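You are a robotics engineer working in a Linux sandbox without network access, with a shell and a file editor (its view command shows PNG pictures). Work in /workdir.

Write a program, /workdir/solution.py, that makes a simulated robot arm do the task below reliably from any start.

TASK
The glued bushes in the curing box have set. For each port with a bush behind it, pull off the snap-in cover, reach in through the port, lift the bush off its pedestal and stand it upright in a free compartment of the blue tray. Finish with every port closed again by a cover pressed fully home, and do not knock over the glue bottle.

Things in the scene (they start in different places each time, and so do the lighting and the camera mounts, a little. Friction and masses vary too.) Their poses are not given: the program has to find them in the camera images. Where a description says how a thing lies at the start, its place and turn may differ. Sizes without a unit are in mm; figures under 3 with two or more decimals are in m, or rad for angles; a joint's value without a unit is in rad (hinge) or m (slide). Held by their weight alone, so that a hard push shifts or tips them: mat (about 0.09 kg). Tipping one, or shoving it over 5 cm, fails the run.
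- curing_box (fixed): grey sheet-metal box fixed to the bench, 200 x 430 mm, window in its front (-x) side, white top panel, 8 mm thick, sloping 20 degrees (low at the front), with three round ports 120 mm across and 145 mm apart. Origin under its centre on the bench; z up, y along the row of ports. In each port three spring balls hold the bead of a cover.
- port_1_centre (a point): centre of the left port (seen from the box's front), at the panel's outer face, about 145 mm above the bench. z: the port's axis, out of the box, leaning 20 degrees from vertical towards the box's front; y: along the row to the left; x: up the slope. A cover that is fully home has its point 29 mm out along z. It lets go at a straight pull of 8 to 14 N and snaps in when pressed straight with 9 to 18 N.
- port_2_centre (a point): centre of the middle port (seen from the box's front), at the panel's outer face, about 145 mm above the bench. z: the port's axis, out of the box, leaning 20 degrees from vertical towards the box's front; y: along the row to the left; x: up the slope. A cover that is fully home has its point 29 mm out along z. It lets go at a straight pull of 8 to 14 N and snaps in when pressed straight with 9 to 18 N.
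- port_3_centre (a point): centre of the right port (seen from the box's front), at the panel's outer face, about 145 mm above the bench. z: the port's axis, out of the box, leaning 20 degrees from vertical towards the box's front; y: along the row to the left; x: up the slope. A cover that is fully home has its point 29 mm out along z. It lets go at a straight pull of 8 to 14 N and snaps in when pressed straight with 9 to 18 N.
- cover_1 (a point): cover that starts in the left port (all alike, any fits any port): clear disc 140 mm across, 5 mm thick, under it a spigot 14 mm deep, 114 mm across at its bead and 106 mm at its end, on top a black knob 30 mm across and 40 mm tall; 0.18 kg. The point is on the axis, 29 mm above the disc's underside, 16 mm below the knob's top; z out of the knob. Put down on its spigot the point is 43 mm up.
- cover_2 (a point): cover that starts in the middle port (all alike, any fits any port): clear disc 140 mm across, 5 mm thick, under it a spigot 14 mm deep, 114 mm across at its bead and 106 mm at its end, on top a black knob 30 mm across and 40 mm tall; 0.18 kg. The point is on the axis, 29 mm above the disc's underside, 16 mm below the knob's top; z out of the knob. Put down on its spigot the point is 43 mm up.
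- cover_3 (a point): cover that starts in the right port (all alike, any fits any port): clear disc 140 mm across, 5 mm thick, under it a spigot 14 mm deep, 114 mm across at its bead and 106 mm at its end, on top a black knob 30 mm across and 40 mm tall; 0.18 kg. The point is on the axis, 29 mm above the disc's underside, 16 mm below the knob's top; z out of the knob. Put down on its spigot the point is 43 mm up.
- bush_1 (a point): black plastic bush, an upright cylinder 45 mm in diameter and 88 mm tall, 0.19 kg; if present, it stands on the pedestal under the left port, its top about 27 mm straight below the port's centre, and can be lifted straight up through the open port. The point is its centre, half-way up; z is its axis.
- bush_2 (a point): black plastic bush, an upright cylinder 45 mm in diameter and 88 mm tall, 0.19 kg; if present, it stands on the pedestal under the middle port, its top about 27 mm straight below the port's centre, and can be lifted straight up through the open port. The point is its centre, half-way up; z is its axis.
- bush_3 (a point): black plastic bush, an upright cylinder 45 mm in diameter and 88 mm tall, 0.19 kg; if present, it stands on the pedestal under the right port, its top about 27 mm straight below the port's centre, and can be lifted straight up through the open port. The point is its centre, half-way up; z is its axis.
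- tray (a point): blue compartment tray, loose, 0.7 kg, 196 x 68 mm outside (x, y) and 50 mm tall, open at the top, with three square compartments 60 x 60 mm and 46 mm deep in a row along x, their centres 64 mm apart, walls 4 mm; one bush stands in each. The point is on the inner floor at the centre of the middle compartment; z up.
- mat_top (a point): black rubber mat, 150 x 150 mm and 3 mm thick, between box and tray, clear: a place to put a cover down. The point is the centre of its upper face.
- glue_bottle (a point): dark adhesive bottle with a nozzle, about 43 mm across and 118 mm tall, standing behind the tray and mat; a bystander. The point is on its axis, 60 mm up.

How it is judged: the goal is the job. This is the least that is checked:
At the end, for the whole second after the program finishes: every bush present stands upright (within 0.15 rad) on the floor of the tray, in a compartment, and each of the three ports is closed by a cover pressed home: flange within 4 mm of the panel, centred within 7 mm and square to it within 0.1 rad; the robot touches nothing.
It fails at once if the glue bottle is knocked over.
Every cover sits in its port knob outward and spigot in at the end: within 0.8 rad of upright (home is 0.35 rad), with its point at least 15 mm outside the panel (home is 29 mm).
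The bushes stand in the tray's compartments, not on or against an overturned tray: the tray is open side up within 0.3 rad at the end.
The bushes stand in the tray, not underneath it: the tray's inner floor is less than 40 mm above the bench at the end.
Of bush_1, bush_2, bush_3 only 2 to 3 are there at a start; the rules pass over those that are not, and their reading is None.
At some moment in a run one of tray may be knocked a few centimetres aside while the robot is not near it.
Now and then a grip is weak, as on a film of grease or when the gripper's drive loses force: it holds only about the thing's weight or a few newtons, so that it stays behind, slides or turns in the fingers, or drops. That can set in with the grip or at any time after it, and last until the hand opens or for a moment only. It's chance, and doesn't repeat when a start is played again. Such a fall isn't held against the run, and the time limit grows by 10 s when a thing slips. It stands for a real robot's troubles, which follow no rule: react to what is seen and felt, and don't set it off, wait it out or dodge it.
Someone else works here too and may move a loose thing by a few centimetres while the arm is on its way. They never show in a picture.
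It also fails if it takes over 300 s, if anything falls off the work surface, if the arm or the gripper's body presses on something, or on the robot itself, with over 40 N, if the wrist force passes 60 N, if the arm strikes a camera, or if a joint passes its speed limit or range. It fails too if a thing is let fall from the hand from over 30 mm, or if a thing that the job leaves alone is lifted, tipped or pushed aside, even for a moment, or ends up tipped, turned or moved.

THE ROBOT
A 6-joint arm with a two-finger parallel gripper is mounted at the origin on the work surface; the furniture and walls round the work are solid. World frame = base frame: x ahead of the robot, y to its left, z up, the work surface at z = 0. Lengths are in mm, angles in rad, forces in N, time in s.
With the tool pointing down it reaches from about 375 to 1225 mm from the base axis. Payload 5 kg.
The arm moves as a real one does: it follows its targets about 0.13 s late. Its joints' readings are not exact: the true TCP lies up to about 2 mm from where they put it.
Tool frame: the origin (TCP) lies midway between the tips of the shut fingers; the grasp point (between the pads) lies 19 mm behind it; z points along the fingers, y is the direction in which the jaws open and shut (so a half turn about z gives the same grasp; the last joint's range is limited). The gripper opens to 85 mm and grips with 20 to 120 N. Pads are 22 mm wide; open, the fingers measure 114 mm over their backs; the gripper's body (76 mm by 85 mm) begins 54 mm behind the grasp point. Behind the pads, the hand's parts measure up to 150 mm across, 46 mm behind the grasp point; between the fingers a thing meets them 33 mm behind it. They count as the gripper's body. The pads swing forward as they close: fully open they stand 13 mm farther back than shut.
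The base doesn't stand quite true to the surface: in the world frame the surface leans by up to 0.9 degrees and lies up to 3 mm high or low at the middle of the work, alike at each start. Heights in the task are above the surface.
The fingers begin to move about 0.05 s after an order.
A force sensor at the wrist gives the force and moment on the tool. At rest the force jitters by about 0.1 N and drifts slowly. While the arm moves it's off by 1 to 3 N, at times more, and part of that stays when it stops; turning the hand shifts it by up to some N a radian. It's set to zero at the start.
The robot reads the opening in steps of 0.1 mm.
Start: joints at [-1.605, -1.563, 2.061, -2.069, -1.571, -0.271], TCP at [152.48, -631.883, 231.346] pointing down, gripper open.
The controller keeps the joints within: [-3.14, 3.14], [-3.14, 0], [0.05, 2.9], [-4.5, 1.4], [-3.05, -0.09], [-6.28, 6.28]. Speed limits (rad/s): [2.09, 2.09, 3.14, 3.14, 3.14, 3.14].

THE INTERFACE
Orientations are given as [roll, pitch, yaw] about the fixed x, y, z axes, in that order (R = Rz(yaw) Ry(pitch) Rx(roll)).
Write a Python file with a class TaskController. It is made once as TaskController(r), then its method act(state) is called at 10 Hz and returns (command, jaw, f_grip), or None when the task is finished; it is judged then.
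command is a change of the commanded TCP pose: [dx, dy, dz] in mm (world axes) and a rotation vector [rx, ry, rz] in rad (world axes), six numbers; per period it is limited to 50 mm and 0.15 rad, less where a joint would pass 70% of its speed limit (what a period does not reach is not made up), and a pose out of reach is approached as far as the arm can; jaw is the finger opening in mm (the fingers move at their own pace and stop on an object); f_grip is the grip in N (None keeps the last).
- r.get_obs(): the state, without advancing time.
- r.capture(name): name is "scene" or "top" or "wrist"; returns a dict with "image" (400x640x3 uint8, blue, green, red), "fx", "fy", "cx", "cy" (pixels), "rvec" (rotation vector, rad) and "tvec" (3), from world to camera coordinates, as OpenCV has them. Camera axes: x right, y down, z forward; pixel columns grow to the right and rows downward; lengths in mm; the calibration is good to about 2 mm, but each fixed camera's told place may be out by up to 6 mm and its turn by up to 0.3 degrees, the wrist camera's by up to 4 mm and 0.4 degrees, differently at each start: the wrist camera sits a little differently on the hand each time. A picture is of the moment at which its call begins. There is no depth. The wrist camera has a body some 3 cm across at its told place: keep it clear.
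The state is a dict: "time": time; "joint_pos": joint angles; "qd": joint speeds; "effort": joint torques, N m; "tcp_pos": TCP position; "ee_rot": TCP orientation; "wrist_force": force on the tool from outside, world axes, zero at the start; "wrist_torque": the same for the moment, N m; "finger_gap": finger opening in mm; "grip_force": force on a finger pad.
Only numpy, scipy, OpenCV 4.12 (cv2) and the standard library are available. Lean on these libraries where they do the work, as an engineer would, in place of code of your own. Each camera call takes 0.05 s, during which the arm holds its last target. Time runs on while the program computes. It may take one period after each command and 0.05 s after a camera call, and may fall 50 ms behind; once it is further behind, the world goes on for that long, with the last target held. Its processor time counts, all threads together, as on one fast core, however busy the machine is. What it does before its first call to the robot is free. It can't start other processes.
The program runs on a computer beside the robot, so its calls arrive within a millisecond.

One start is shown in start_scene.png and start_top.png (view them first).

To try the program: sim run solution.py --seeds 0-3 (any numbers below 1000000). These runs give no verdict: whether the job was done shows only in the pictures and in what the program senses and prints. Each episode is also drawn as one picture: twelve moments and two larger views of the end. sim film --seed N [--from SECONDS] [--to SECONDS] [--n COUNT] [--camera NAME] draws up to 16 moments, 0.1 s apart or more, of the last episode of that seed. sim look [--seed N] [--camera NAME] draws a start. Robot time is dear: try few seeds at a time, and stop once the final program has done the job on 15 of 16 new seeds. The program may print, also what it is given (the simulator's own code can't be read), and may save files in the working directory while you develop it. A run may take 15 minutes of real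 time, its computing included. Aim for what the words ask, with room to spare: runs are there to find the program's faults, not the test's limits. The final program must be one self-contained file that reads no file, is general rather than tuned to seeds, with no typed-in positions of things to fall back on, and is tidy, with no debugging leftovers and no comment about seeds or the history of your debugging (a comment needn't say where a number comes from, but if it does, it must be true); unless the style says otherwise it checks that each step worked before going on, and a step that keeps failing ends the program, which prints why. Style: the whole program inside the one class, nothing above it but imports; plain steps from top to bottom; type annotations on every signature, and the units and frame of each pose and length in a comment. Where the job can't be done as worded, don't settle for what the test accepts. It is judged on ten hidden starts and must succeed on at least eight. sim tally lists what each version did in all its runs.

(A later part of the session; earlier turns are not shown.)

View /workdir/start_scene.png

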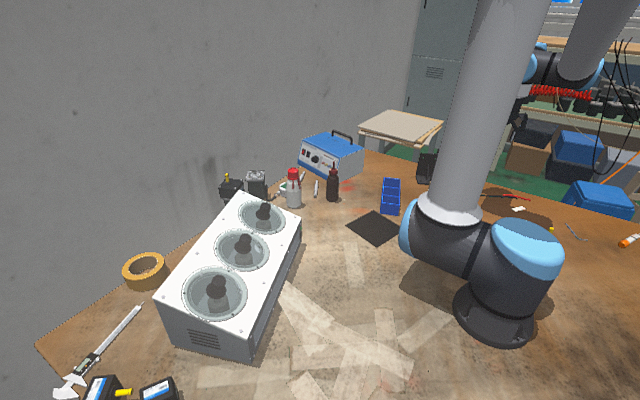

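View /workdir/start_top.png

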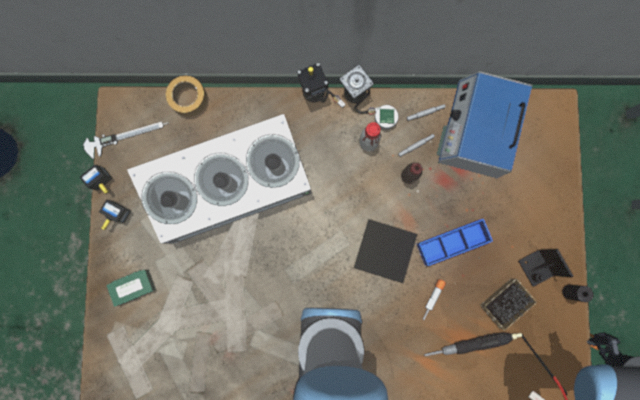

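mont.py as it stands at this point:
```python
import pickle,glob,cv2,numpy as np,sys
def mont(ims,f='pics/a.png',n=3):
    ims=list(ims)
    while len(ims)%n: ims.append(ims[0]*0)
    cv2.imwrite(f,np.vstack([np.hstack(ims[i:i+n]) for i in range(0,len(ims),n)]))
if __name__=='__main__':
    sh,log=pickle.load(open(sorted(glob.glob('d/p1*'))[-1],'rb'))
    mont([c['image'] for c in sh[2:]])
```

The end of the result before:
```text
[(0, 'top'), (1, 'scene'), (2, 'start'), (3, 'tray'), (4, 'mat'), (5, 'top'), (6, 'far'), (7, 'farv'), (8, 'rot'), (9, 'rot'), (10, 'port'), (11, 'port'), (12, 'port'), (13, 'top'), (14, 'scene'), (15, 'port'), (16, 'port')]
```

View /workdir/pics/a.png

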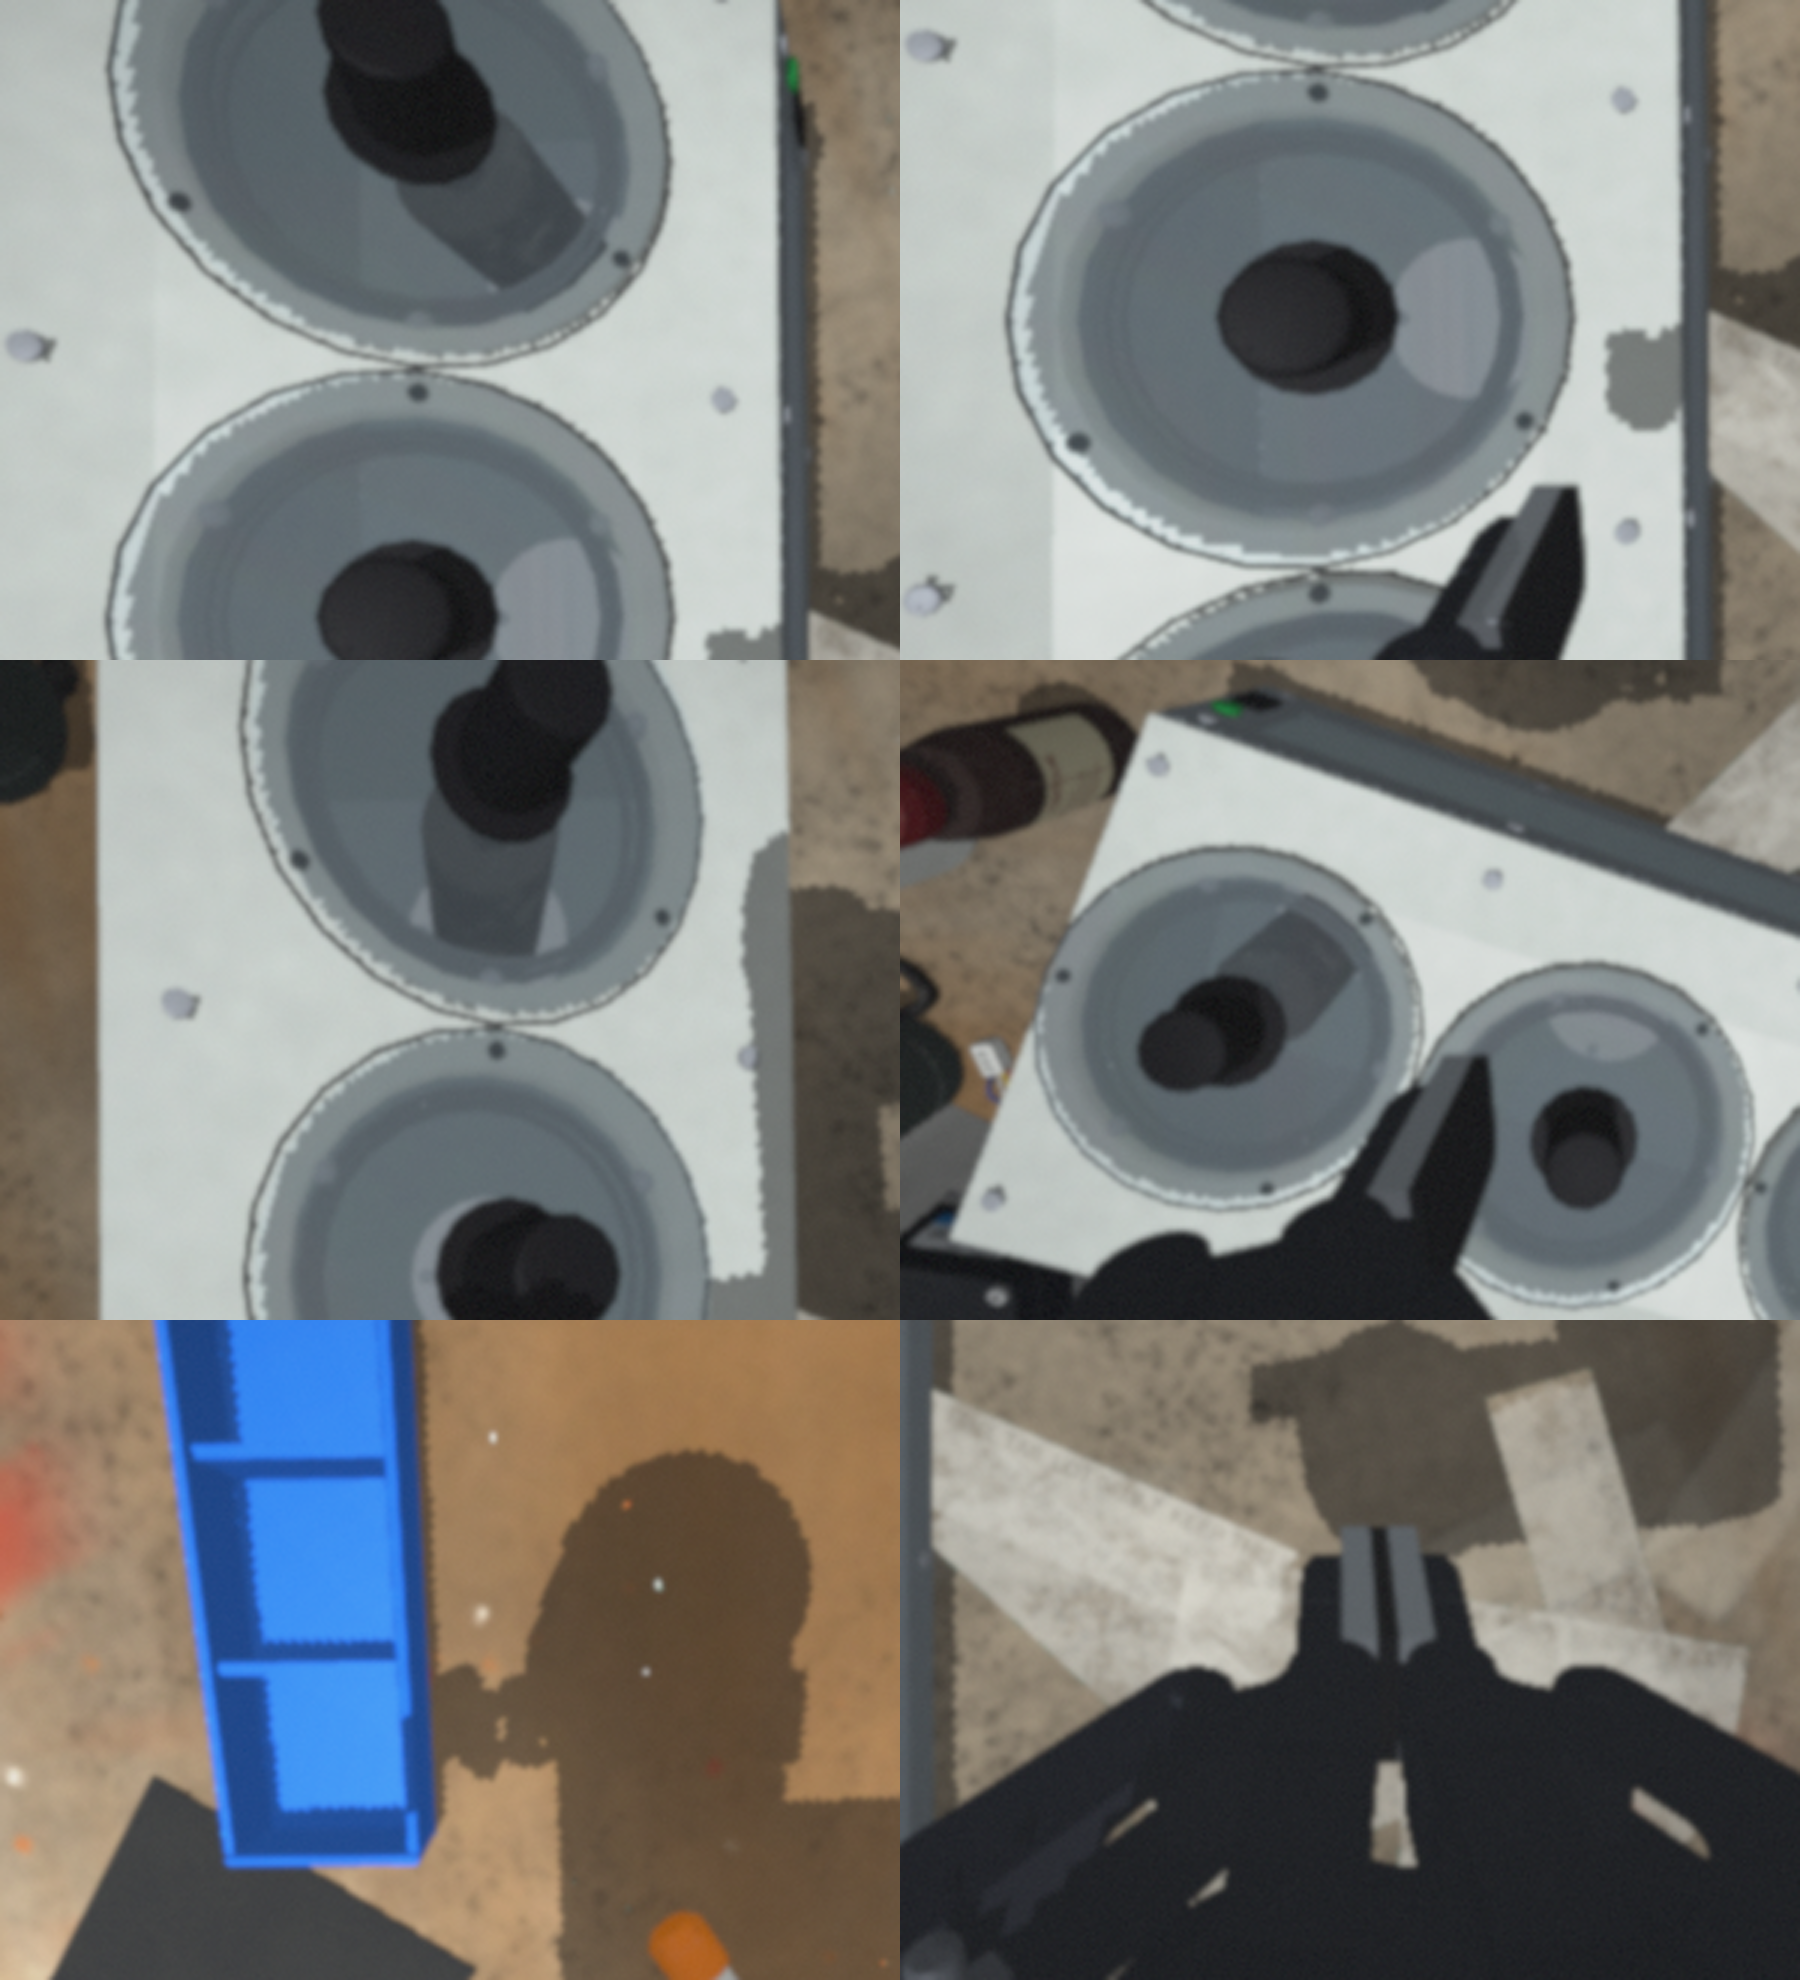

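```bash
cd /workdir; cat > a2.py <<'E'
from mont import *
import time
from scipy.spatial.transform import Rotation as R
from scipy.optimize import least_squares
np.set_printoptions(precision=2,suppress=True,linewidth=200)
sh,log=pickle.load(open(sorted(glob.glob('d/p1*'))[-1],'rb'))
def pose(p=(0,0,0),r=(0,0,0)):
    T=np.eye(4);T[:3,:3]=cv2.Rodrigues(np.array(r,float))[0];T[:3,3]=p;return T
def ap(T,P): return P@T[:3,:3].T+T[:3,3]
def proj(c,T,P):
    Q=ap(T,P); return Q[...,:2]/Q[...,2:]*[c['fx'],c['fy']]+[c['cx'],c['cy']]
def W(c): return pose(np.ravel(c['tvec']),c['rvec'])
def coarse(c):
    g=cv2.cvtColor(c['image'],cv2.COLOR_BGR2GRAY).astype(np.float32)
    g=c['image'].min(2).astype(np.float32)
    best=(-1,)
    s=5.
    xs=np.arange(-125,126,s); ys=np.arange(-240,241,s); X,Y=np.meshgrid(xs,ys)
    t=np.where((abs(X)<106)&(abs(Y)<215),1.,.4); r=np.hypot(X,Y-np.clip(np.round(Y/145),-1,1)*145); t[r<68]=.55; t[r<20]=.1
    for yaw in np.radians(np.arange(-90,90,4)):
        pass
    # rectify at panel height
    gx=np.arange(100,1000,s);gy=np.arange(-500,900,s);GX,GY=np.meshgrid(gx,gy)
    uv=proj(c,W(c),np.dstack([GX,GY,GX*0+145])).astype(np.float32)
    im=cv2.remap(g,uv,None,cv2.INTER_LINEAR)
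    xs=np.arange(-250,251,s);X0,Y0=np.meshgrid(xs,xs)
    for yaw in np.radians(np.arange(-88,90,4)):
        X=X0*np.cos(yaw)+Y0*np.sin(yaw);Y=-X0*np.sin(yaw)+Y0*np.cos(yaw)
        t=np.where((abs(X)<100)&(abs(Y)<215),1.,.35); r=np.hypot(X,Y-np.clip(np.round(Y/145),-1,1)*145); t[r<66]=.55; t[r<20]=.1
        m=cv2.matchTemplate(im,t.astype(np.float32),cv2.TM_CCOEFF_NORMED); _,v,_,(i,j)=cv2.minMaxLoc(m)
        if v>best[0]: best=(v,gx[i]+250,gy[j]+250,yaw)
    return best
t=time.time();b=coarse(sh[0]);print(b,time.time()-t)
P0=pose((b[1],b[2],145),(0,0,b[3]))@pose(r=(0,-np.radians(20),0))
def model(d):
    xf,xb,hy,rr,rz=d
    P=[];N=[];K=[]
    for y in np.linspace(-205,205,42): P+=[(xf,y,0),(xb,y,0)];N+=[(-1,0,0),(1,0,0)];K+=[0,0]
    for x in np.linspace(-95,95,20): P+=[(x,hy,0),(x,-hy,0)];N+=[(0,1,0),(0,-1,0)];K+=[0,0]
    for k in(-1,0,1):
        for a in np.linspace(0,2*np.pi,60,endpoint=False): P+=[(rr*np.cos(a),k*145+rr*np.sin(a),rz)];N+=[(np.cos(a),np.sin(a),0)];K+=[1]
    return np.array(P),np.array(N,float),np.array(K)
from scipy.ndimage import gaussian_filter1d
def meas(c,T,P,N,K,rng):
    g=c['image'].min(2).astype(np.float32)
    u=proj(c,T,P); tn=proj(c,T,P+np.cross([0,0,1],N))-u; n=np.c_[tn[:,1],-tn[:,0]]; n/=np.linalg.norm(n,axis=1)[:,None]
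    n*=np.sign(np.sum(n*(proj(c,T,P+N)-u),1))[:,None]
    s=np.arange(-rng-3,rng+3.01,.25)
    pr=cv2.remap(g,(u[:,None]+n[:,None]*s[None,:,None]).astype(np.float32),None,cv2.INTER_LINEAR,borderValue=np.nan)
    d=-gaussian_filter1d(pr,3,axis=1,order=1)*4; l=gaussian_filter1d(pr,3,axis=1,order=2)*16
    e=np.where(K[:,None]==0,d,l)[:,12:-12]; i=np.argmax(e,1); v=e[np.arange(len(e)),i]
    ok=np.isfinite(pr).all(1)&(v>6)&(i>0)&(i<e.shape[1]-1)&((pr.min(1)>40)|(K==0))&(pr[:,0]>70)
    return ok,u+n*s[12:-12][i][:,None],n
def fit(views,x,free,rngs,draw=False):
    def T(c,x): return (pose(x[6:9],x[9:12]/1000) if c['tag']not in('top','scene') else np.eye(4))@W(c)@P0@pose(x[:3],x[3:6]/1000)
    for rng in rngs:
        P,N,K=model(x[12:]); M=[meas(c,T(c,x),P,N,K,rng) for c in views]
        def res(y):
            z=x.copy();z[free]=y;P,_,_=model(z[12:])
            return np.concatenate([np.sum((proj(c,T(c,z),P[ok])-u[ok])*n[ok],1) for c,(ok,u,n) in zip(views,M)]+[z[6:9]/8,z[9:12]/12])
        s=least_squares(res,x[free],loss='cauchy',f_scale=rng/5); x=x.copy();x[free]=s.x
        print(rng,x,len(s.fun),np.median(abs(s.fun)))
    if draw:
        ims=[]
        for c,(ok,u,n) in zip(views,M):
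            im=cv2.resize(c['image'],None,fx=1.5,fy=1.5)
            for q,o in zip(proj(c,T(c,x),model(x[12:])[0]),ok): cv2.circle(im,tuple(int(v) for v in (q+.5)*1.5-.5+.5),1,(0,0,255) if o else (255,0,0),-1)
            ims.append(im)
        mont(ims,n=2)
        print(np.sqrt(np.diag(np.linalg.inv(s.jac.T@s.jac)))*.3)
    return x
x=np.r_[np.zeros(12),-106.4,106.4,215,70,3]
x=fit([sh[0]],x,[0,1,5],[8,4,3])
V=[sh[i] for i in(6,7,8,9,10,11)]
x=fit(V,x,list(range(6)),[14,8,5])
x=fit(V,x,list(range(17)),[8,5,3,2,2],True)
print(P0@pose(x[:3],x[3:6]/1000), R.from_matrix((P0@pose(x[:3],x[3:6]/1000))[:3,:3]).as_euler('xyz',degrees=True))
E
python3 a2.py
```

View /workdir/pics/a.png

```text
(0.7393636703491211, np.float64(610.0), np.float64(235.0), np.float64(0.2792526803190927)) 0.0941627025604248
8 [  -1.72   -2.03    0.      0.      0.    -28.56    0.      0.      0.      0.      0.      0.   -106.4   106.4   215.     70.      3.  ] 307 0.5164934162618423
4 [  -1.25   -2.21    0.      0.      0.    -27.02    0.      0.      0.      0.      0.      0.   -106.4   106.4   215.     70.      3.  ] 274 0.31841991898817656
3 [  -1.12   -2.16    0.      0.      0.    -27.1     0.      0.      0.      0.      0.      0.   -106.4   106.4   215.     70.      3.  ] 266 0.2536233050254141
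14 [  -4.88    1.49    2.74  -26.96    6.57  -11.51    0.      0.      0.      0.      0.      0.   -106.4   106.4   215.     70.      3.  ] 1109 1.1174100275243835
8 [  -4.91    1.39    2.79  -25.58    1.8   -11.47    0.      0.      0.      0.      0.      0.   -106.4   106.4   215.     70.      3.  ] 1174 1.0485279773860727
5 [  -4.89    1.3     2.92  -24.22   -0.69  -11.78    0.      0.      0.      0.      0.      0.   -106.4   106.4   215.     70.      3.  ] 1172 1.0008083970107358
8 [  -6.72   -0.89   -1.75  -20.78    7.27  -11.49    2.21    2.27   -2.6    -2.86   -8.41   -1.23 -107.09  106.83  215.27   71.23    0.37] 1171 0.36413230157499815
5 [  -6.76   -0.92   -1.7   -20.26    6.15  -11.43    2.21    2.52   -2.67   -2.22   -8.41   -1.14 -107.09  106.81  215.22   71.24    0.33] 1181 0.28579315810558686
3 [  -6.84   -1.07   -1.84  -20.08    5.77  -12.21    2.11    2.81   -2.88   -1.48   -8.07   -1.87 -107.12  106.77  215.22   71.21    0.39] 1182 0.27184662133283743
2 [  -6.95   -1.19   -2.17  -20.27    6.2   -12.45    1.7     2.85   -3.14   -1.66   -6.84   -2.21 -107.15  106.63  215.34   71.2     0.54] 1190 0.26954319702220264
2 [  -6.99   -1.22   -2.17  -20.48    6.09  -12.62    1.63    2.84   -3.19   -1.74   -6.65   -2.38 -107.11  106.63  215.32   71.19    0.5 ] 1187 0.25828807544440485
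[0.1  0.1  0.22 0.43 1.02 0.57 0.16 0.16 0.23 0.41 0.44 0.52 0.06 0.06 0.11 0.02 0.15]
[[  0.91  -0.26  -0.33 604.74]
 [  0.25   0.97  -0.07 232.22]
 [  0.34  -0.01   0.94 140.57]
 [  0.     0.     0.     1.  ]] [ -0.91 -19.66  15.23]
```

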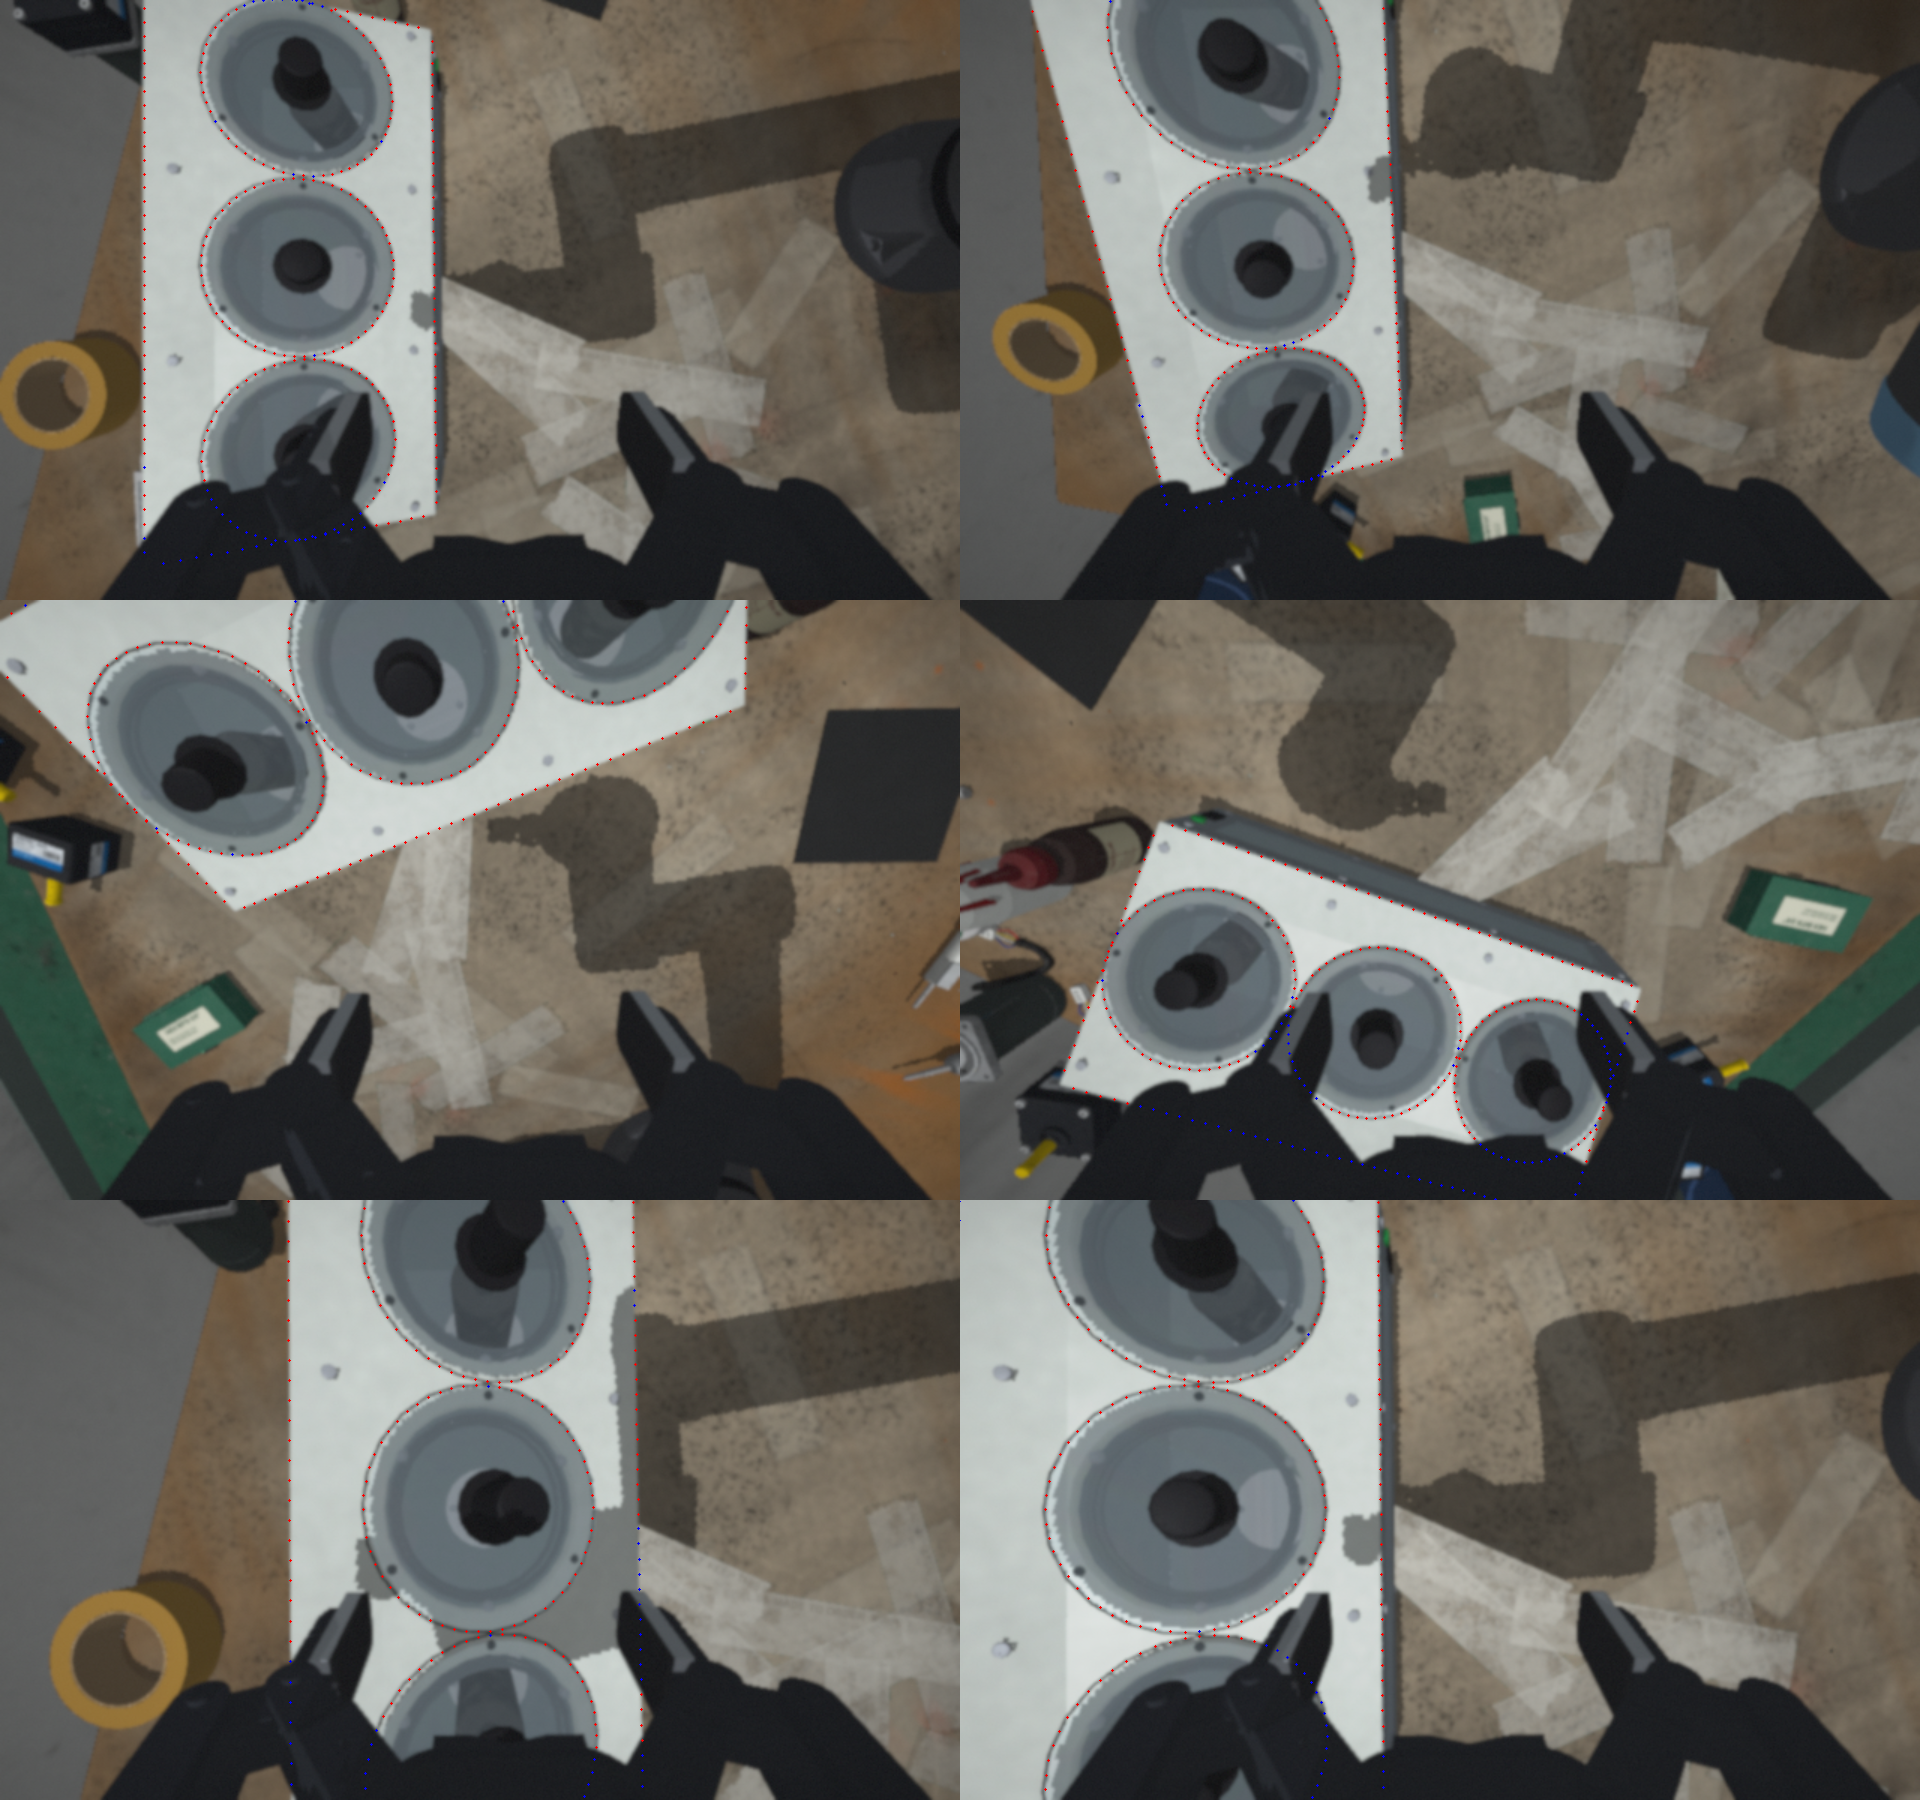

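```bash
cd /workdir; cat > probe2.py <<'E'
import numpy as np, cv2, pickle, time
from scipy.spatial.transform import Rotation as R
from scipy.optimize import least_squares
from scipy.ndimage import gaussian_filter1d
np.set_printoptions(precision=1,suppress=True,linewidth=200)
def pose(p=(0,0,0),r=(0,0,0)):
    T=np.eye(4);T[:3,:3]=cv2.Rodrigues(np.array(r,float))[0];T[:3,3]=p;return T
def ap(T,P): return np.array(P,float)@T[:3,:3].T+T[:3,3]
def proj(c,T,P):
    Q=ap(T,P); return Q[...,:2]/Q[...,2:]*[c['fx'],c['fy']]+[c['cx'],c['cy']]
def W(c): return pose(np.ravel(c['tvec']),c['rvec'])
E
python3 - <<'E' >> probe2.py
s=open('/workdir/a2.py').read()
print(s[s.index('def coarse'):s.index('t=time.time();b=')])
print(s[s.index('def model'):s.index('    if draw:')].replace('def fit(views,x,','def fit(P0,views,x,').replace('print(rng','0 and print(rng')+'    print(x,np.median(abs(s.fun))*10);return x')
E
cat >> probe2.py <<'E'
DOWN=pose(r=(np.pi,0,0))
def rz(a): return pose(r=(0,0,a))
class TaskController:
    def __init__(s,r):
        s.r=r; s.g=s.run(); s.jaw=85; s.f=60; s.shots=[]; s.log=[]; s.fix=np.eye(4)
        st=r.get_obs(); s.T=pose(st['tcp_pos'],R.from_euler('xyz',st['ee_rot']).as_rotvec())
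    def act(s,st):
        s.st=st; s.log.append((st,s.T.copy()))
        try: return next(s.g)
        except StopIteration: s.dump()
    def dump(s): pickle.dump((s.shots,s.log,s.__dict__.get('P'),s.fix),open('/workdir/d/p2_%d.pkl'%s.id,'wb'))
    def step(s,T):
        c=np.r_[T[:3,3]-s.T[:3,3],R.from_matrix(T[:3,:3]@s.T[:3,:3].T).as_rotvec()]; s.T=T
        return c,s.jaw,s.f
    def wait(s,n):
        for i in range(n): yield s.step(s.T)
    def move(s,T,v=300,w=0.9,settle=4):
        T0=s.T; rv=R.from_matrix(T[:3,:3]@T0[:3,:3].T).as_rotvec(); d=T[:3,3]-T0[:3,3]
        n=int(max(np.linalg.norm(d)/v,np.linalg.norm(rv)/w)*15)+3
        for i in range(1,n+1):
            t=i/n; t=t*t*(3-2*t); N=pose(r=rv*t)@T0; N[:3,3]=T0[:3,3]+d*t
            yield s.step(N)
        yield from s.wait(settle)
    def push(s,dist,v,fmax,tag):
        f0=s.st['wrist_force'].copy(); T0=s.T; print(tag,round(s.st['time'],1),f0); out=[]
        for i in range(1,int(abs(dist)/v*10)+6):
            yield s.step(T0@pose((0,0,np.sign(dist)*min(abs(dist),i*v/10))))
            f=T0[:3,:3].T@(s.st['wrist_force']-f0); p=T0[:3,:3].T@(s.st['tcp_pos']-T0[:3,3])
            out.append('%.1f/%.1f:%.0f,%.0f,%.1f'%(i*v/10,p[2],*f))
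            if np.linalg.norm(f)>fmax: break
        for i in range(3):
            yield s.step(s.T)
            f=T0[:3,:3].T@(s.st['wrist_force']-f0); p=T0[:3,:3].T@(s.st['tcp_pos']-T0[:3,3]);out.append('w/%.1f:%.0f,%.0f,%.1f'%(p[2],*f))
        print('  '.join(out[-36:]),'gap',s.st['finger_gap'],s.st['grip_force'])
    def shot(s,tag,n='wrist'):
        st=s.r.get_obs(); c=s.r.capture(n); c['st']=st; c['tag']=tag; s.shots.append(c); return c
    def bp(s,c,uv,z):
        Tw=np.linalg.inv((s.fix if c['tag']!='top' else np.eye(4))@W(c)); p=Tw[:3,3]
        r=np.c_[(uv[:,0]-c['cx'])/c['fx'],(uv[:,1]-c['cy'])/c['fy'],np.ones(len(uv))]@Tw[:3,:3].T
        return p+r*((z-p[2])/r[:,2])[:,None]
    def rect(s,c,m,z,size):
        best=[]
        for k in cv2.findContours(m.astype(np.uint8),cv2.RETR_EXTERNAL,cv2.CHAIN_APPROX_NONE)[0]:
            if len(k)<40: continue
            (x,y),(a,b),an=cv2.minAreaRect(s.bp(c,k[:,0].astype(float),z)[:,:2].astype(np.float32))
            best.append((abs(max(a,b)-size[0])+abs(min(a,b)-size[1]),x,y,np.radians(an if a>b else an+90)))
        print(np.array(min(best))); return min(best)[1:]
    def grip(s,j,n=8):
        s.jaw=j; o=[]
        for i in range(n):
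            yield s.step(s.T); o.append((s.st['finger_gap'],s.st['grip_force']))
        print('grip',np.array(o).T,s.st['wrist_force'])
    def run(s):
        c=s.shot('top','top'); b=coarse(c); s.id=int(b[1]*1000+b[2]); print(s.id)
        hsv=cv2.cvtColor(c['image'],cv2.COLOR_BGR2HSV)
        tx,ty,ta=s.rect(c,(hsv[...,0]>100)&(hsv[...,0]<125)&(hsv[...,1]>120),40,(200,70)); ta=ta%np.pi-np.pi
        mx,my,_=s.rect(c,cv2.morphologyEx(((hsv[...,2]<70)&(hsv[...,1]<90)).astype(np.uint8),cv2.MORPH_OPEN,np.ones((5,5))),3,(150,150))
        P0=pose((b[1],b[2],145),(0,0,b[3]))@pose(r=(0,-np.radians(20),0))
        x=np.r_[np.zeros(12),-106.8,106.8,215.3,71.2,.4]
        x=fit(P0,[c],x,[0,1,5],[8,4,3]); P=P0@pose(x[:3],x[3:6]/1000)
        yield from s.move(pose((480,-300,330))@rz(-.7)@DOWN,settle=0)
        V=[]
        for a,p in ((-1.3,(0,-20,150)),(0,(-40,0,130)),(1.3,(0,20,150))):
            yield from s.move(P@pose(p)@rz(a)@DOWN); V.append(s.shot('survey'))
        yield from s.move(P@pose(r=(0,np.radians(20),0))@pose((0,0,170))@DOWN); V.append(s.shot('survey'))
        x=fit(P0,V,x,list(range(6)),[14,8]); x=fit(P0,V,x,list(range(12)),[8,5,3,2])
        s.P=P=P0@pose(x[:3],x[3:6]/1000); s.fix=pose(x[6:9],x[9:12]/1000); print(P[:3,3],R.from_matrix(P[:3,:3]).as_euler('xyz',degrees=True))
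        port=lambda k:P@pose((0,145*k,0)); up=lambda k:port(k)@pose(r=(0,np.radians(20),0))
        mat=pose((mx,my,0))@rz(-.2); last=None
        for n,k in enumerate((-1,1)):
            s.jaw=60
            yield from s.move(port(k)@pose((0,0,90))@DOWN); s.shot('precover')
            yield from s.move(port(k)@pose((0,0,14))@DOWN,v=100); s.shot('atcover')
            yield from s.grip(0)
            yield from s.push(-22,8,40,'pull'); s.shot('pulled')
            yield from s.move(port(k)@pose((0,0,100))@DOWN); s.shot('coverheld')
            if last is None:
                yield from s.move(mat@pose((0,0,250))@DOWN,v=200); s.shot('abovemat')
                yield from s.move(mat@pose((0,0,45))@DOWN,v=200)
                yield from s.push(30,6,4,'mat'); yield from s.grip(70)
                Tm=s.T
                yield from s.move(mat@pose((0,0,110))@DOWN); s.shot('onmat')
                yield from s.move(mat@pose((0,0,260))@DOWN); s.shot('onmat')
            else:
                yield from s.move(port(last)@pose((0,0,100))@DOWN); s.shot('overport')
                yield from s.move(port(last)@pose((0,0,32))@DOWN,v=100)
                yield from s.push(22,5,25,'press'); yield from s.grip(70)
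                yield from s.move(port(last)@pose((0,0,90))@DOWN); s.shot('closed')
            last=k; s.jaw=62
            yield from s.move(up(k)@pose((0,0,110))@DOWN)
            yield from s.move(up(k)@pose((-30,0,60))@DOWN); s.shot('prebush')
            yield from s.move(up(k)@pose((0,0,20))@DOWN); s.shot('prebush')
            yield from s.move(up(k)@pose((0,0,-30))@DOWN,v=80)
            yield from s.push(25,12,5,'reach');s.shot('atbush');s.shot('scene','scene')
            yield from s.grip(0)
            yield from s.move(up(k)@pose((0,0,140))@DOWN,v=120); s.shot('bushheld');print(s.st['wrist_force'],s.st['finger_gap'])
            tr=pose((tx,ty,0))@rz(ta)
            yield from s.move(tr@pose((-60,0,250))@DOWN,v=200,settle=0)
            yield from s.move(tr@pose((-80,0,190))@DOWN); c=s.shot('tray')
            hsv=cv2.cvtColor(c['image'],cv2.COLOR_BGR2HSV)
            tx,ty,ta=s.rect(c,(hsv[...,0]>100)&(hsv[...,0]<125)&(hsv[...,1]>120),46,(200,70)); ta=ta%np.pi-np.pi
            tr=pose((tx,ty,0))@rz(ta)
            yield from s.move(tr@pose((64*(n-1),0,170))@DOWN); s.shot('tray')
            yield from s.move(tr@pose((64*(n-1),0,125))@DOWN); s.shot('tray')
            yield from s.push(75,12,4,'set'); print(s.st['tcp_pos']); yield from s.grip(70)
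            yield from s.move(tr@pose((64*(n-1),0,170))@DOWN); s.shot('trayafter')
            yield from s.move(tr@pose((0,0,280))@DOWN); s.shot('top','top')
        yield from s.move(mat@pose((0,0,250))@DOWN); s.shot('onmat')
        yield from s.move(mat@pose((-30,0,110))@DOWN); s.shot('onmat')
        yield from s.move(mat@pose((0,0,110))@rz(1.)@DOWN); s.shot('onmat')
        yield from s.move(Tm,v=100); yield from s.grip(0)
        yield from s.move(mat@pose((0,0,270))@DOWN,v=200)
        yield from s.move(port(last)@pose((0,0,110))@DOWN,v=200); s.shot('overport')
        yield from s.move(port(last)@pose((0,0,32))@DOWN,v=100)
        yield from s.push(22,5,25,'press'); yield from s.grip(70)
        yield from s.move(port(last)@pose((0,0,60))@DOWN); s.shot('closed'); yield from s.grip(0)
        yield from s.push(22,5,10,'touch')
        yield from s.move(port(last)@pose((0,0,100))@DOWN); s.shot('closed')
E
sim run probe2.py --seeds 0
```

```text
seed 0: ran (133.95 s, 0.45 s of it while the program computed)
  peaks (forces smoothed over 0.04 s; joint_speed as a share of its limit): {'wrist_N': 40.04, 'joint_speed': 0.28}; upsets: ['tray knocked at 51.6 s']
  printed:
    610235
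    [   5.4  502.3 -387.4    2. ]
    [   9.5  471.  -206.6    1.5]
    [  -1.4   -1.9    0.     0.     0.   -26.7    0.     0.     0.     0.     0.     0.  -106.8  106.8  215.3   71.2    0.4] 4.729149616374281
    [  -8.4   -1.4    1.9  -15.7    7.5  -14.1    0.     0.     0.     0.     0.     0.  -106.8  106.8  215.3   71.2    0.4] 8.075433342747669
    [  -7.3   -1.8   -3.4  -20.3    4.3  -23.1    0.7    3.4   -4.    -2.    -2.2  -10.1 -106.8  106.8  215.3   71.2    0.4] 2.4364978739139316
    [605.  231.7 139.4] [ -0.7 -19.8  14.6]
    grip [[54.1 39.4 28.6 28.6 28.6 28.6 28.6 28.6]
     [ 0.   0.  58.8 58.8 58.8 58.8 58.8 58.8]] [-2.3 -3.7  2.4]
    pull 19.2 [-2.3 -3.7  2.4]
    0.8/-0.2:0,-1,2.2  1.6/-0.6:0,-3,6.8  2.4/-1.2:1,-4,8.1  3.2/-1.9:1,-3,9.8  4.0/-2.6:1,-3,10.9  4.8/-3.4:1,-4,10.0  5.6/-4.3:0,-4,7.4  6.4/-5.2:1,-4,6.1  7.2/-6.1:1,-4,4.6  8.0/-6.9:1,-4,2.7  8.8/-7.8:0,-4,1.5  9.6/-8.6:0,-4,2.5  10.4/-9.3:0,-2,5.0  11.2/-10.1:0,-2,5.1  12.0/-10.9:0,-2,5.5  12.8/-11.7:0,-2,4.8  13.6/-12.5:-0,-2,5.2  14.4/-13.3:-0,-2,4.7  15.2/-14.1:0,-3,4.7  16.0/-14.9:0,-2,4.6  16.8/-15.7:0,-3,5.0  17.6/-16.5:0,-3,4.9  18.4/-17.3:-0,-3,5.2  19.2/-18.1:0,-3,5.0  20.0/-18.9:-0,-2,5.0  20.8/-19.7:0,-3,5.0  21.6/-20.5:0,-3,4.7  22.4/-21.2:0,-3,4.4  23.2/-21.7:0,-3,4.4  24.0/-21.8:0,-3,4.9  24.8/-21.9:0,-3,4.9  25.6/-21.9:0,-3,4.9  w/-21.9:0,-3,5.0  w/-21.9:0,-3,4.9  w/-21.9:-0,-3,5.0 gap 28.575 60.09571552276611
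    mat 29.1 [-1.2 -0.6 -1.7]
    0.6/0.2:-0,-0,-0.2  1.2/0.6:-0,-0,-0.6  1.8/1.2:-0,-0,-0.1  2.4/1.8:-0,-0,0.3  3.0/2.4:-0,-0,0.6  3.6/3.0:-0,-1,-0.0  4.2/3.6:0,-1,0.3  4.8/4.2:-0,-0,0.3  5.4/4.8:0,-0,0.1  6.0/5.4:-0,0,-0.3  6.6/6.0:-0,-0,0.3  7.2/6.6:0,-0,0.4  7.8/7.1:0,-0,0.1  8.4/7.8:0,0,0.1  9.0/8.4:-0,-0,0.0  9.6/9.0:-1,-0,-0.1  10.2/9.5:0,-1,-0.2  10.8/10.2:-0,0,-0.7  11.4/10.8:-0,-0,0.2  12.0/11.3:-0,-0,-0.2  12.6/12.0:0,-0,0.5  13.2/12.5:0,-0,0.0  13.8/13.1:-0,-0,-0.3  14.4/13.7:0,-0,-0.3  15.0/14.2:-4,-7,-15.1  w/14.4:-8,-11,-26.6  w/14.5:-9,-12,-28.6  w/14.5:-10,-11,-28.9 gap 28.575 63.63588631153107
    grip [[34.5 49.3 63.9 70.  70.  70.  70.  70. ]
     [ 0.   0.   0.   0.   0.   0.   0.   0. ]] [-1.1 -0.5  0.2]
    reach 41.2 [-1.5 -0.7 -0.1]
    1.2/0.1:0,0,-0.0  2.4/1.0:0,1,0.2  3.6/2.1:-0,0,-0.3  4.8/3.3:-0,0,0.3  6.0/4.5:0,-0,-0.1  7.2/5.7:-1,0,0.1  8.4/6.9:-0,1,-0.1  9.6/8.1:0,0,0.1  10.8/9.3:0,0,-0.1  12.0/10.5:1,1,-0.4  13.2/11.7:0,1,0.1  14.4/12.9:-0,0,0.1  15.6/14.1:-0,0,-0.4  16.8/15.3:-2,-1,-5.1  w/15.7:-9,-12,-21.8  w/15.8:-12,-11,-25.0  w/15.8:-12,-11,-25.3 gap 61.976 0.0
    grip [[56.1 42.7 42.5 42.5 42.5 42.5 42.5 42.5]
     [ 0.  60.1 60.7 60.7 60.7 60.7 60.7 60.7]] [-2.7  1.   9.5]
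    [-1.4 -1.  -2. ] 42.545
    [  19.   497.4 -387.9    2. ]
    set 53.4 [-0.1  0.  -2. ]
    1.2/0.3:0,0,-0.1  2.4/1.1:-0,-0,-0.2  3.6/2.3:-0,0,-0.2  4.8/3.4:-0,0,-0.1  6.0/4.6:0,-0,-0.1  7.2/5.8:-0,0,-0.7  8.4/7.0:0,0,-0.4  9.6/7.8:-5,1,-17.0  w/8.2:-9,3,-28.2  w/8.3:-10,3,-29.5  w/8.3:-10,3,-29.5 gap 42.545 63.93880260991864
    [ 469.  -331.6  116.7]
    grip [[48.4 63.  70.  70.  70.  70.  70.  70. ]
     [ 0.   0.   0.   0.   0.   0.   0.   0. ]] [-0.5  0.3  0. ]
    grip [[54.1 39.4 28.7 28.7 28.7 28.7 28.7 28.7]
     [ 0.   0.  58.6 58.7 58.7 58.7 58.7 58.7]] [-3.1 -4.9  3.8]
    pull 64.8 [-3.1 -4.9  3.8]
    0.8/-0.2:1,-1,2.5  1.6/-0.6:1,-4,7.2  2.4/-1.2:1,-4,10.2  3.2/-1.9:1,-4,11.5  4.0/-2.6:1,-4,12.2  4.8/-3.4:1,-4,10.8  5.6/-4.3:2,-5,9.8  6.4/-5.2:2,-4,6.8  7.2/-6.1:1,-5,6.0  8.0/-7.0:1,-4,4.4  8.8/-7.8:1,-4,3.3  9.6/-8.6:1,-4,4.2  10.4/-9.3:1,-3,6.9  11.2/-10.1:1,-4,6.7  12.0/-10.9:0,-3,6.2  12.8/-11.7:1,-4,6.8  13.6/-12.5:1,-4,6.6  14.4/-13.3:1,-4,6.7  15.2/-14.1:0,-4,6.4  16.0/-14.9:0,-3,6.4  16.8/-15.7:0,-4,6.9  17.6/-16.5:1,-4,6.3  18.4/-17.3:1,-4,6.8  19.2/-18.1:1,-4,6.8  20.0/-18.9:1,-4,6.1  20.8/-19.7:1,-4,6.3  21.6/-20.5:1,-4,6.3  22.4/-21.2:1,-3,6.5  23.2/-21.7:1,-4,6.5  24.0/-21.8:1,-4,6.4  24.8/-21.9:1,-4,6.6  25.6/-21.9:1,-3,6.4  w/-21.9:1,-4,6.6  w/-21.9:1,-3,6.6  w/-21.9:1,-3,6.5 gap 28.575 60.13004779815674
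    press 73.2 [-1.2 -0.7 -2.1]
    5.0/4.5:-0,0,-0.1  5.5/5.0:-0,0,0.0  6.0/5.5:-1,0,-0.1  6.5/6.0:-0,-0,-0.3  7.0/6.5:-0,0,-0.3  7.5/7.0:0,0,-0.1  8.0/7.5:-1,-0,-0.1  8.5/8.0:-0,-0,-0.1  9.0/8.5:-0,0,0.0  9.5/9.0:-0,-0,0.2  10.0/9.5:-0,0,-0.1  10.5/10.0:0,-0,-0.8  11.0/10.4:1,-1,-1.8  11.5/10.8:0,-1,-4.2  12.0/11.3:-0,-2,-6.1  12.5/11.7:-0,-1,-6.5  13.0/12.2:0,-1,-6.3  13.5/12.8:0,-2,-5.0  14.0/13.3:1,-2,-3.4  14.5/13.9:1,-2,-2.9  15.0/14.4:1,-1,-1.5  15.5/14.9:1,-2,-1.0  16.0/15.5:1,-2,-0.4  16.5/16.0:0,-2,1.5  17.0/16.6:-0,-1,2.6  17.5/17.1:0,-1,2.2  18.0/17.6:0,-0,2.7  18.5/18.1:-0,-1,1.5  19.0/18.6:0,-1,1.0  19.5/19.0:1,-1,-0.3  20.0/19.4:-1,-2,-5.5  20.5/19.8:-5,-3,-15.7  21.0/20.1:-10,-4,-27.2  w/20.3:-14,-5,-36.0  w/20.3:-15,-6,-38.4  w/20.3:-15,-6,-38.1 gap 28.575 63.93756866455078
    grip [[34.5 49.3 64.  70.  70.  70.  70.  70. ]
     [ 0.   0.   0.   0.   0.   0.   0.   0. ]] [-1.5 -0.6 -0.3]
    reach 85.2 [-1.4 -0.9  0.1]
    1.2/0.1:0,0,0.1  2.4/1.0:-0,-0,-0.5  3.6/2.1:0,0,0.2  4.8/3.3:-0,0,0.2  6.0/4.5:-0,0,-0.0  7.2/5.7:0,-0,-0.2  8.4/6.9:0,-0,0.5  9.6/8.1:0,0,0.4  10.8/9.3:0,-0,0.3  12.0/10.5:0,-0,0.5  13.2/11.7:0,0,-0.2  14.4/12.9:0,-0,-0.4  15.6/14.1:-3,-2,-6.0  w/14.5:-9,-7,-18.4  w/14.6:-8,-8,-18.5  w/14.6:-8,-8,-18.5 gap 61.976 0.0
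    grip [[56.1 42.7 42.7 42.7 42.7 42.7 42.7 42.7]
     [ 0.  60.8 61.1 61.1 61.1 61.1 61.1 61.1]] [-1.7 -0.2  7.2]
    [-1.3 -0.9 -2.1] 42.672000000000004
    [  68.2  500.3 -411.8    2. ]
    set 99.5 [-0.3  0.3 -1.9]
    1.2/0.3:0,0,-0.6  2.4/1.1:1,0,-0.1  3.6/2.3:0,-0,-0.1  4.8/3.5:0,0,-0.1  6.0/4.7:0,-0,0.0  7.2/5.9:0,0,0.2  8.4/7.1:-0,0,-0.1  9.6/8.3:0,-0,-0.1  10.8/9.5:-0,0,0.4  12.0/10.7:-0,-0,-0.4  13.2/11.9:0,-0,-0.2  14.4/12.5:-1,1,-15.6  w/12.7:-3,1,-25.1  w/12.7:-3,1,-26.6  w/12.7:-3,2,-26.5 gap 42.672000000000004 63.77567870775238
    [ 501.1 -413.1  112.3]
    grip [[48.5 63.1 70.  70.  70.  70.  70.  70. ]
     [ 0.   0.   0.   0.   0.   0.   0.   0. ]] [-0.2 -0.1 -0. ]
    grip [[64.3 49.5 34.3 28.7 28.7 28.7 28.7 28.7]
     [ 0.   0.   0.  58.3 58.3 58.3 58.3 58.3]] [-4.3  2.5 10.2]
    press 122.5 [-1.3 -0.9 -2.2]
    1.5/1.0:0,-0,-0.1  2.0/1.5:0,-0,-0.1  2.5/2.0:0,0,-0.3  3.0/2.5:0,0,0.0  3.5/3.0:0,-0,-0.0  4.0/3.5:0,-0,-0.3  4.5/4.0:-0,-0,-0.0  5.0/4.5:-0,-0,0.1  5.5/5.0:0,0,-0.1  6.0/5.5:0,-0,-0.1  6.5/6.0:-1,-1,-1.9  7.0/6.5:-1,-1,-2.4  7.5/6.9:-1,-1,-2.9  8.0/7.4:-2,-2,-3.3  8.5/7.9:-2,-1,-3.7  9.0/8.4:-3,-0,-6.9  9.5/8.9:-2,-1,-3.4  10.0/9.4:-2,-1,-4.4  10.5/9.9:-2,-1,-4.9  11.0/10.4:-1,-2,-2.6  11.5/11.0:-1,-1,-2.0  12.0/11.5:-1,-1,-0.7  12.5/12.1:-1,-1,0.2  13.0/12.6:-1,-1,1.5  13.5/13.2:-1,-2,2.6  14.0/13.7:-1,-1,2.4  14.5/14.2:-1,-2,1.7  15.0/14.7:-0,-3,1.4  15.5/15.2:-1,-2,0.7  16.0/15.7:-3,-2,-1.7  16.5/16.1:-4,-1,-5.6  17.0/16.5:-8,1,-12.7  17.5/16.8:-12,2,-23.1  w/17.0:-17,4,-33.9  w/17.0:-18,5,-35.2  w/17.0:-18,5,-35.2 gap 28.575 63.39467167854309
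    grip [[34.5 49.3 64.  70.  70.  70.  70.  70. ]
     [ 0.   0.   0.   0.   0.   0.   0.   0. ]] [-1.2 -1.  -0.3]
    grip [[64.3 49.5 34.3 19.2  4.2  0.   0.   0. ]
     [ 0.   0.   0.   0.   0.   0.   0.   0. ]] [-1.1 -0.7 -0.3]
    touch 128.9 [-1.1 -0.7 -0.3]
    0.5/0.1:0,0,-0.1  1.0/0.4:0,-0,-0.2  1.5/0.9:1,-0,-0.2  2.0/1.4:0,0,-0.0  2.5/1.9:0,-0,-0.1  3.0/2.4:0,-0,-0.1  3.5/2.9:0,-0,0.1  4.0/3.4:-0,-0,-0.1  4.5/3.9:0,-0,0.2  5.0/4.4:-0,0,0.3  5.5/4.9:-0,0,0.1  6.0/5.4:-0,0,0.2  6.5/5.9:-0,-0,-0.3  7.0/6.4:-1,0,0.3  7.5/6.9:-1,0,0.1  8.0/7.4:-1,-0,-0.1  8.5/7.9:-0,0,-0.0  9.0/8.4:-1,0,0.2  9.5/8.9:-0,-0,-0.2  10.0/9.4:-0,0,-0.2  10.5/9.9:-0,-1,-0.1  11.0/10.4:-0,-0,-0.2  11.5/10.9:-0,0,-0.0  12.0/11.3:-1,1,-5.2  12.5/11.6:-5,1,-13.6  w/11.8:-8,2,-20.4  w/11.9:-8,2,-21.3  w/11.9:-8,2,-21.3 gap 0.0 10.641065533272922
seed 0 drawn, picture: /workdir/pics/film_4_0.png
1 run
```

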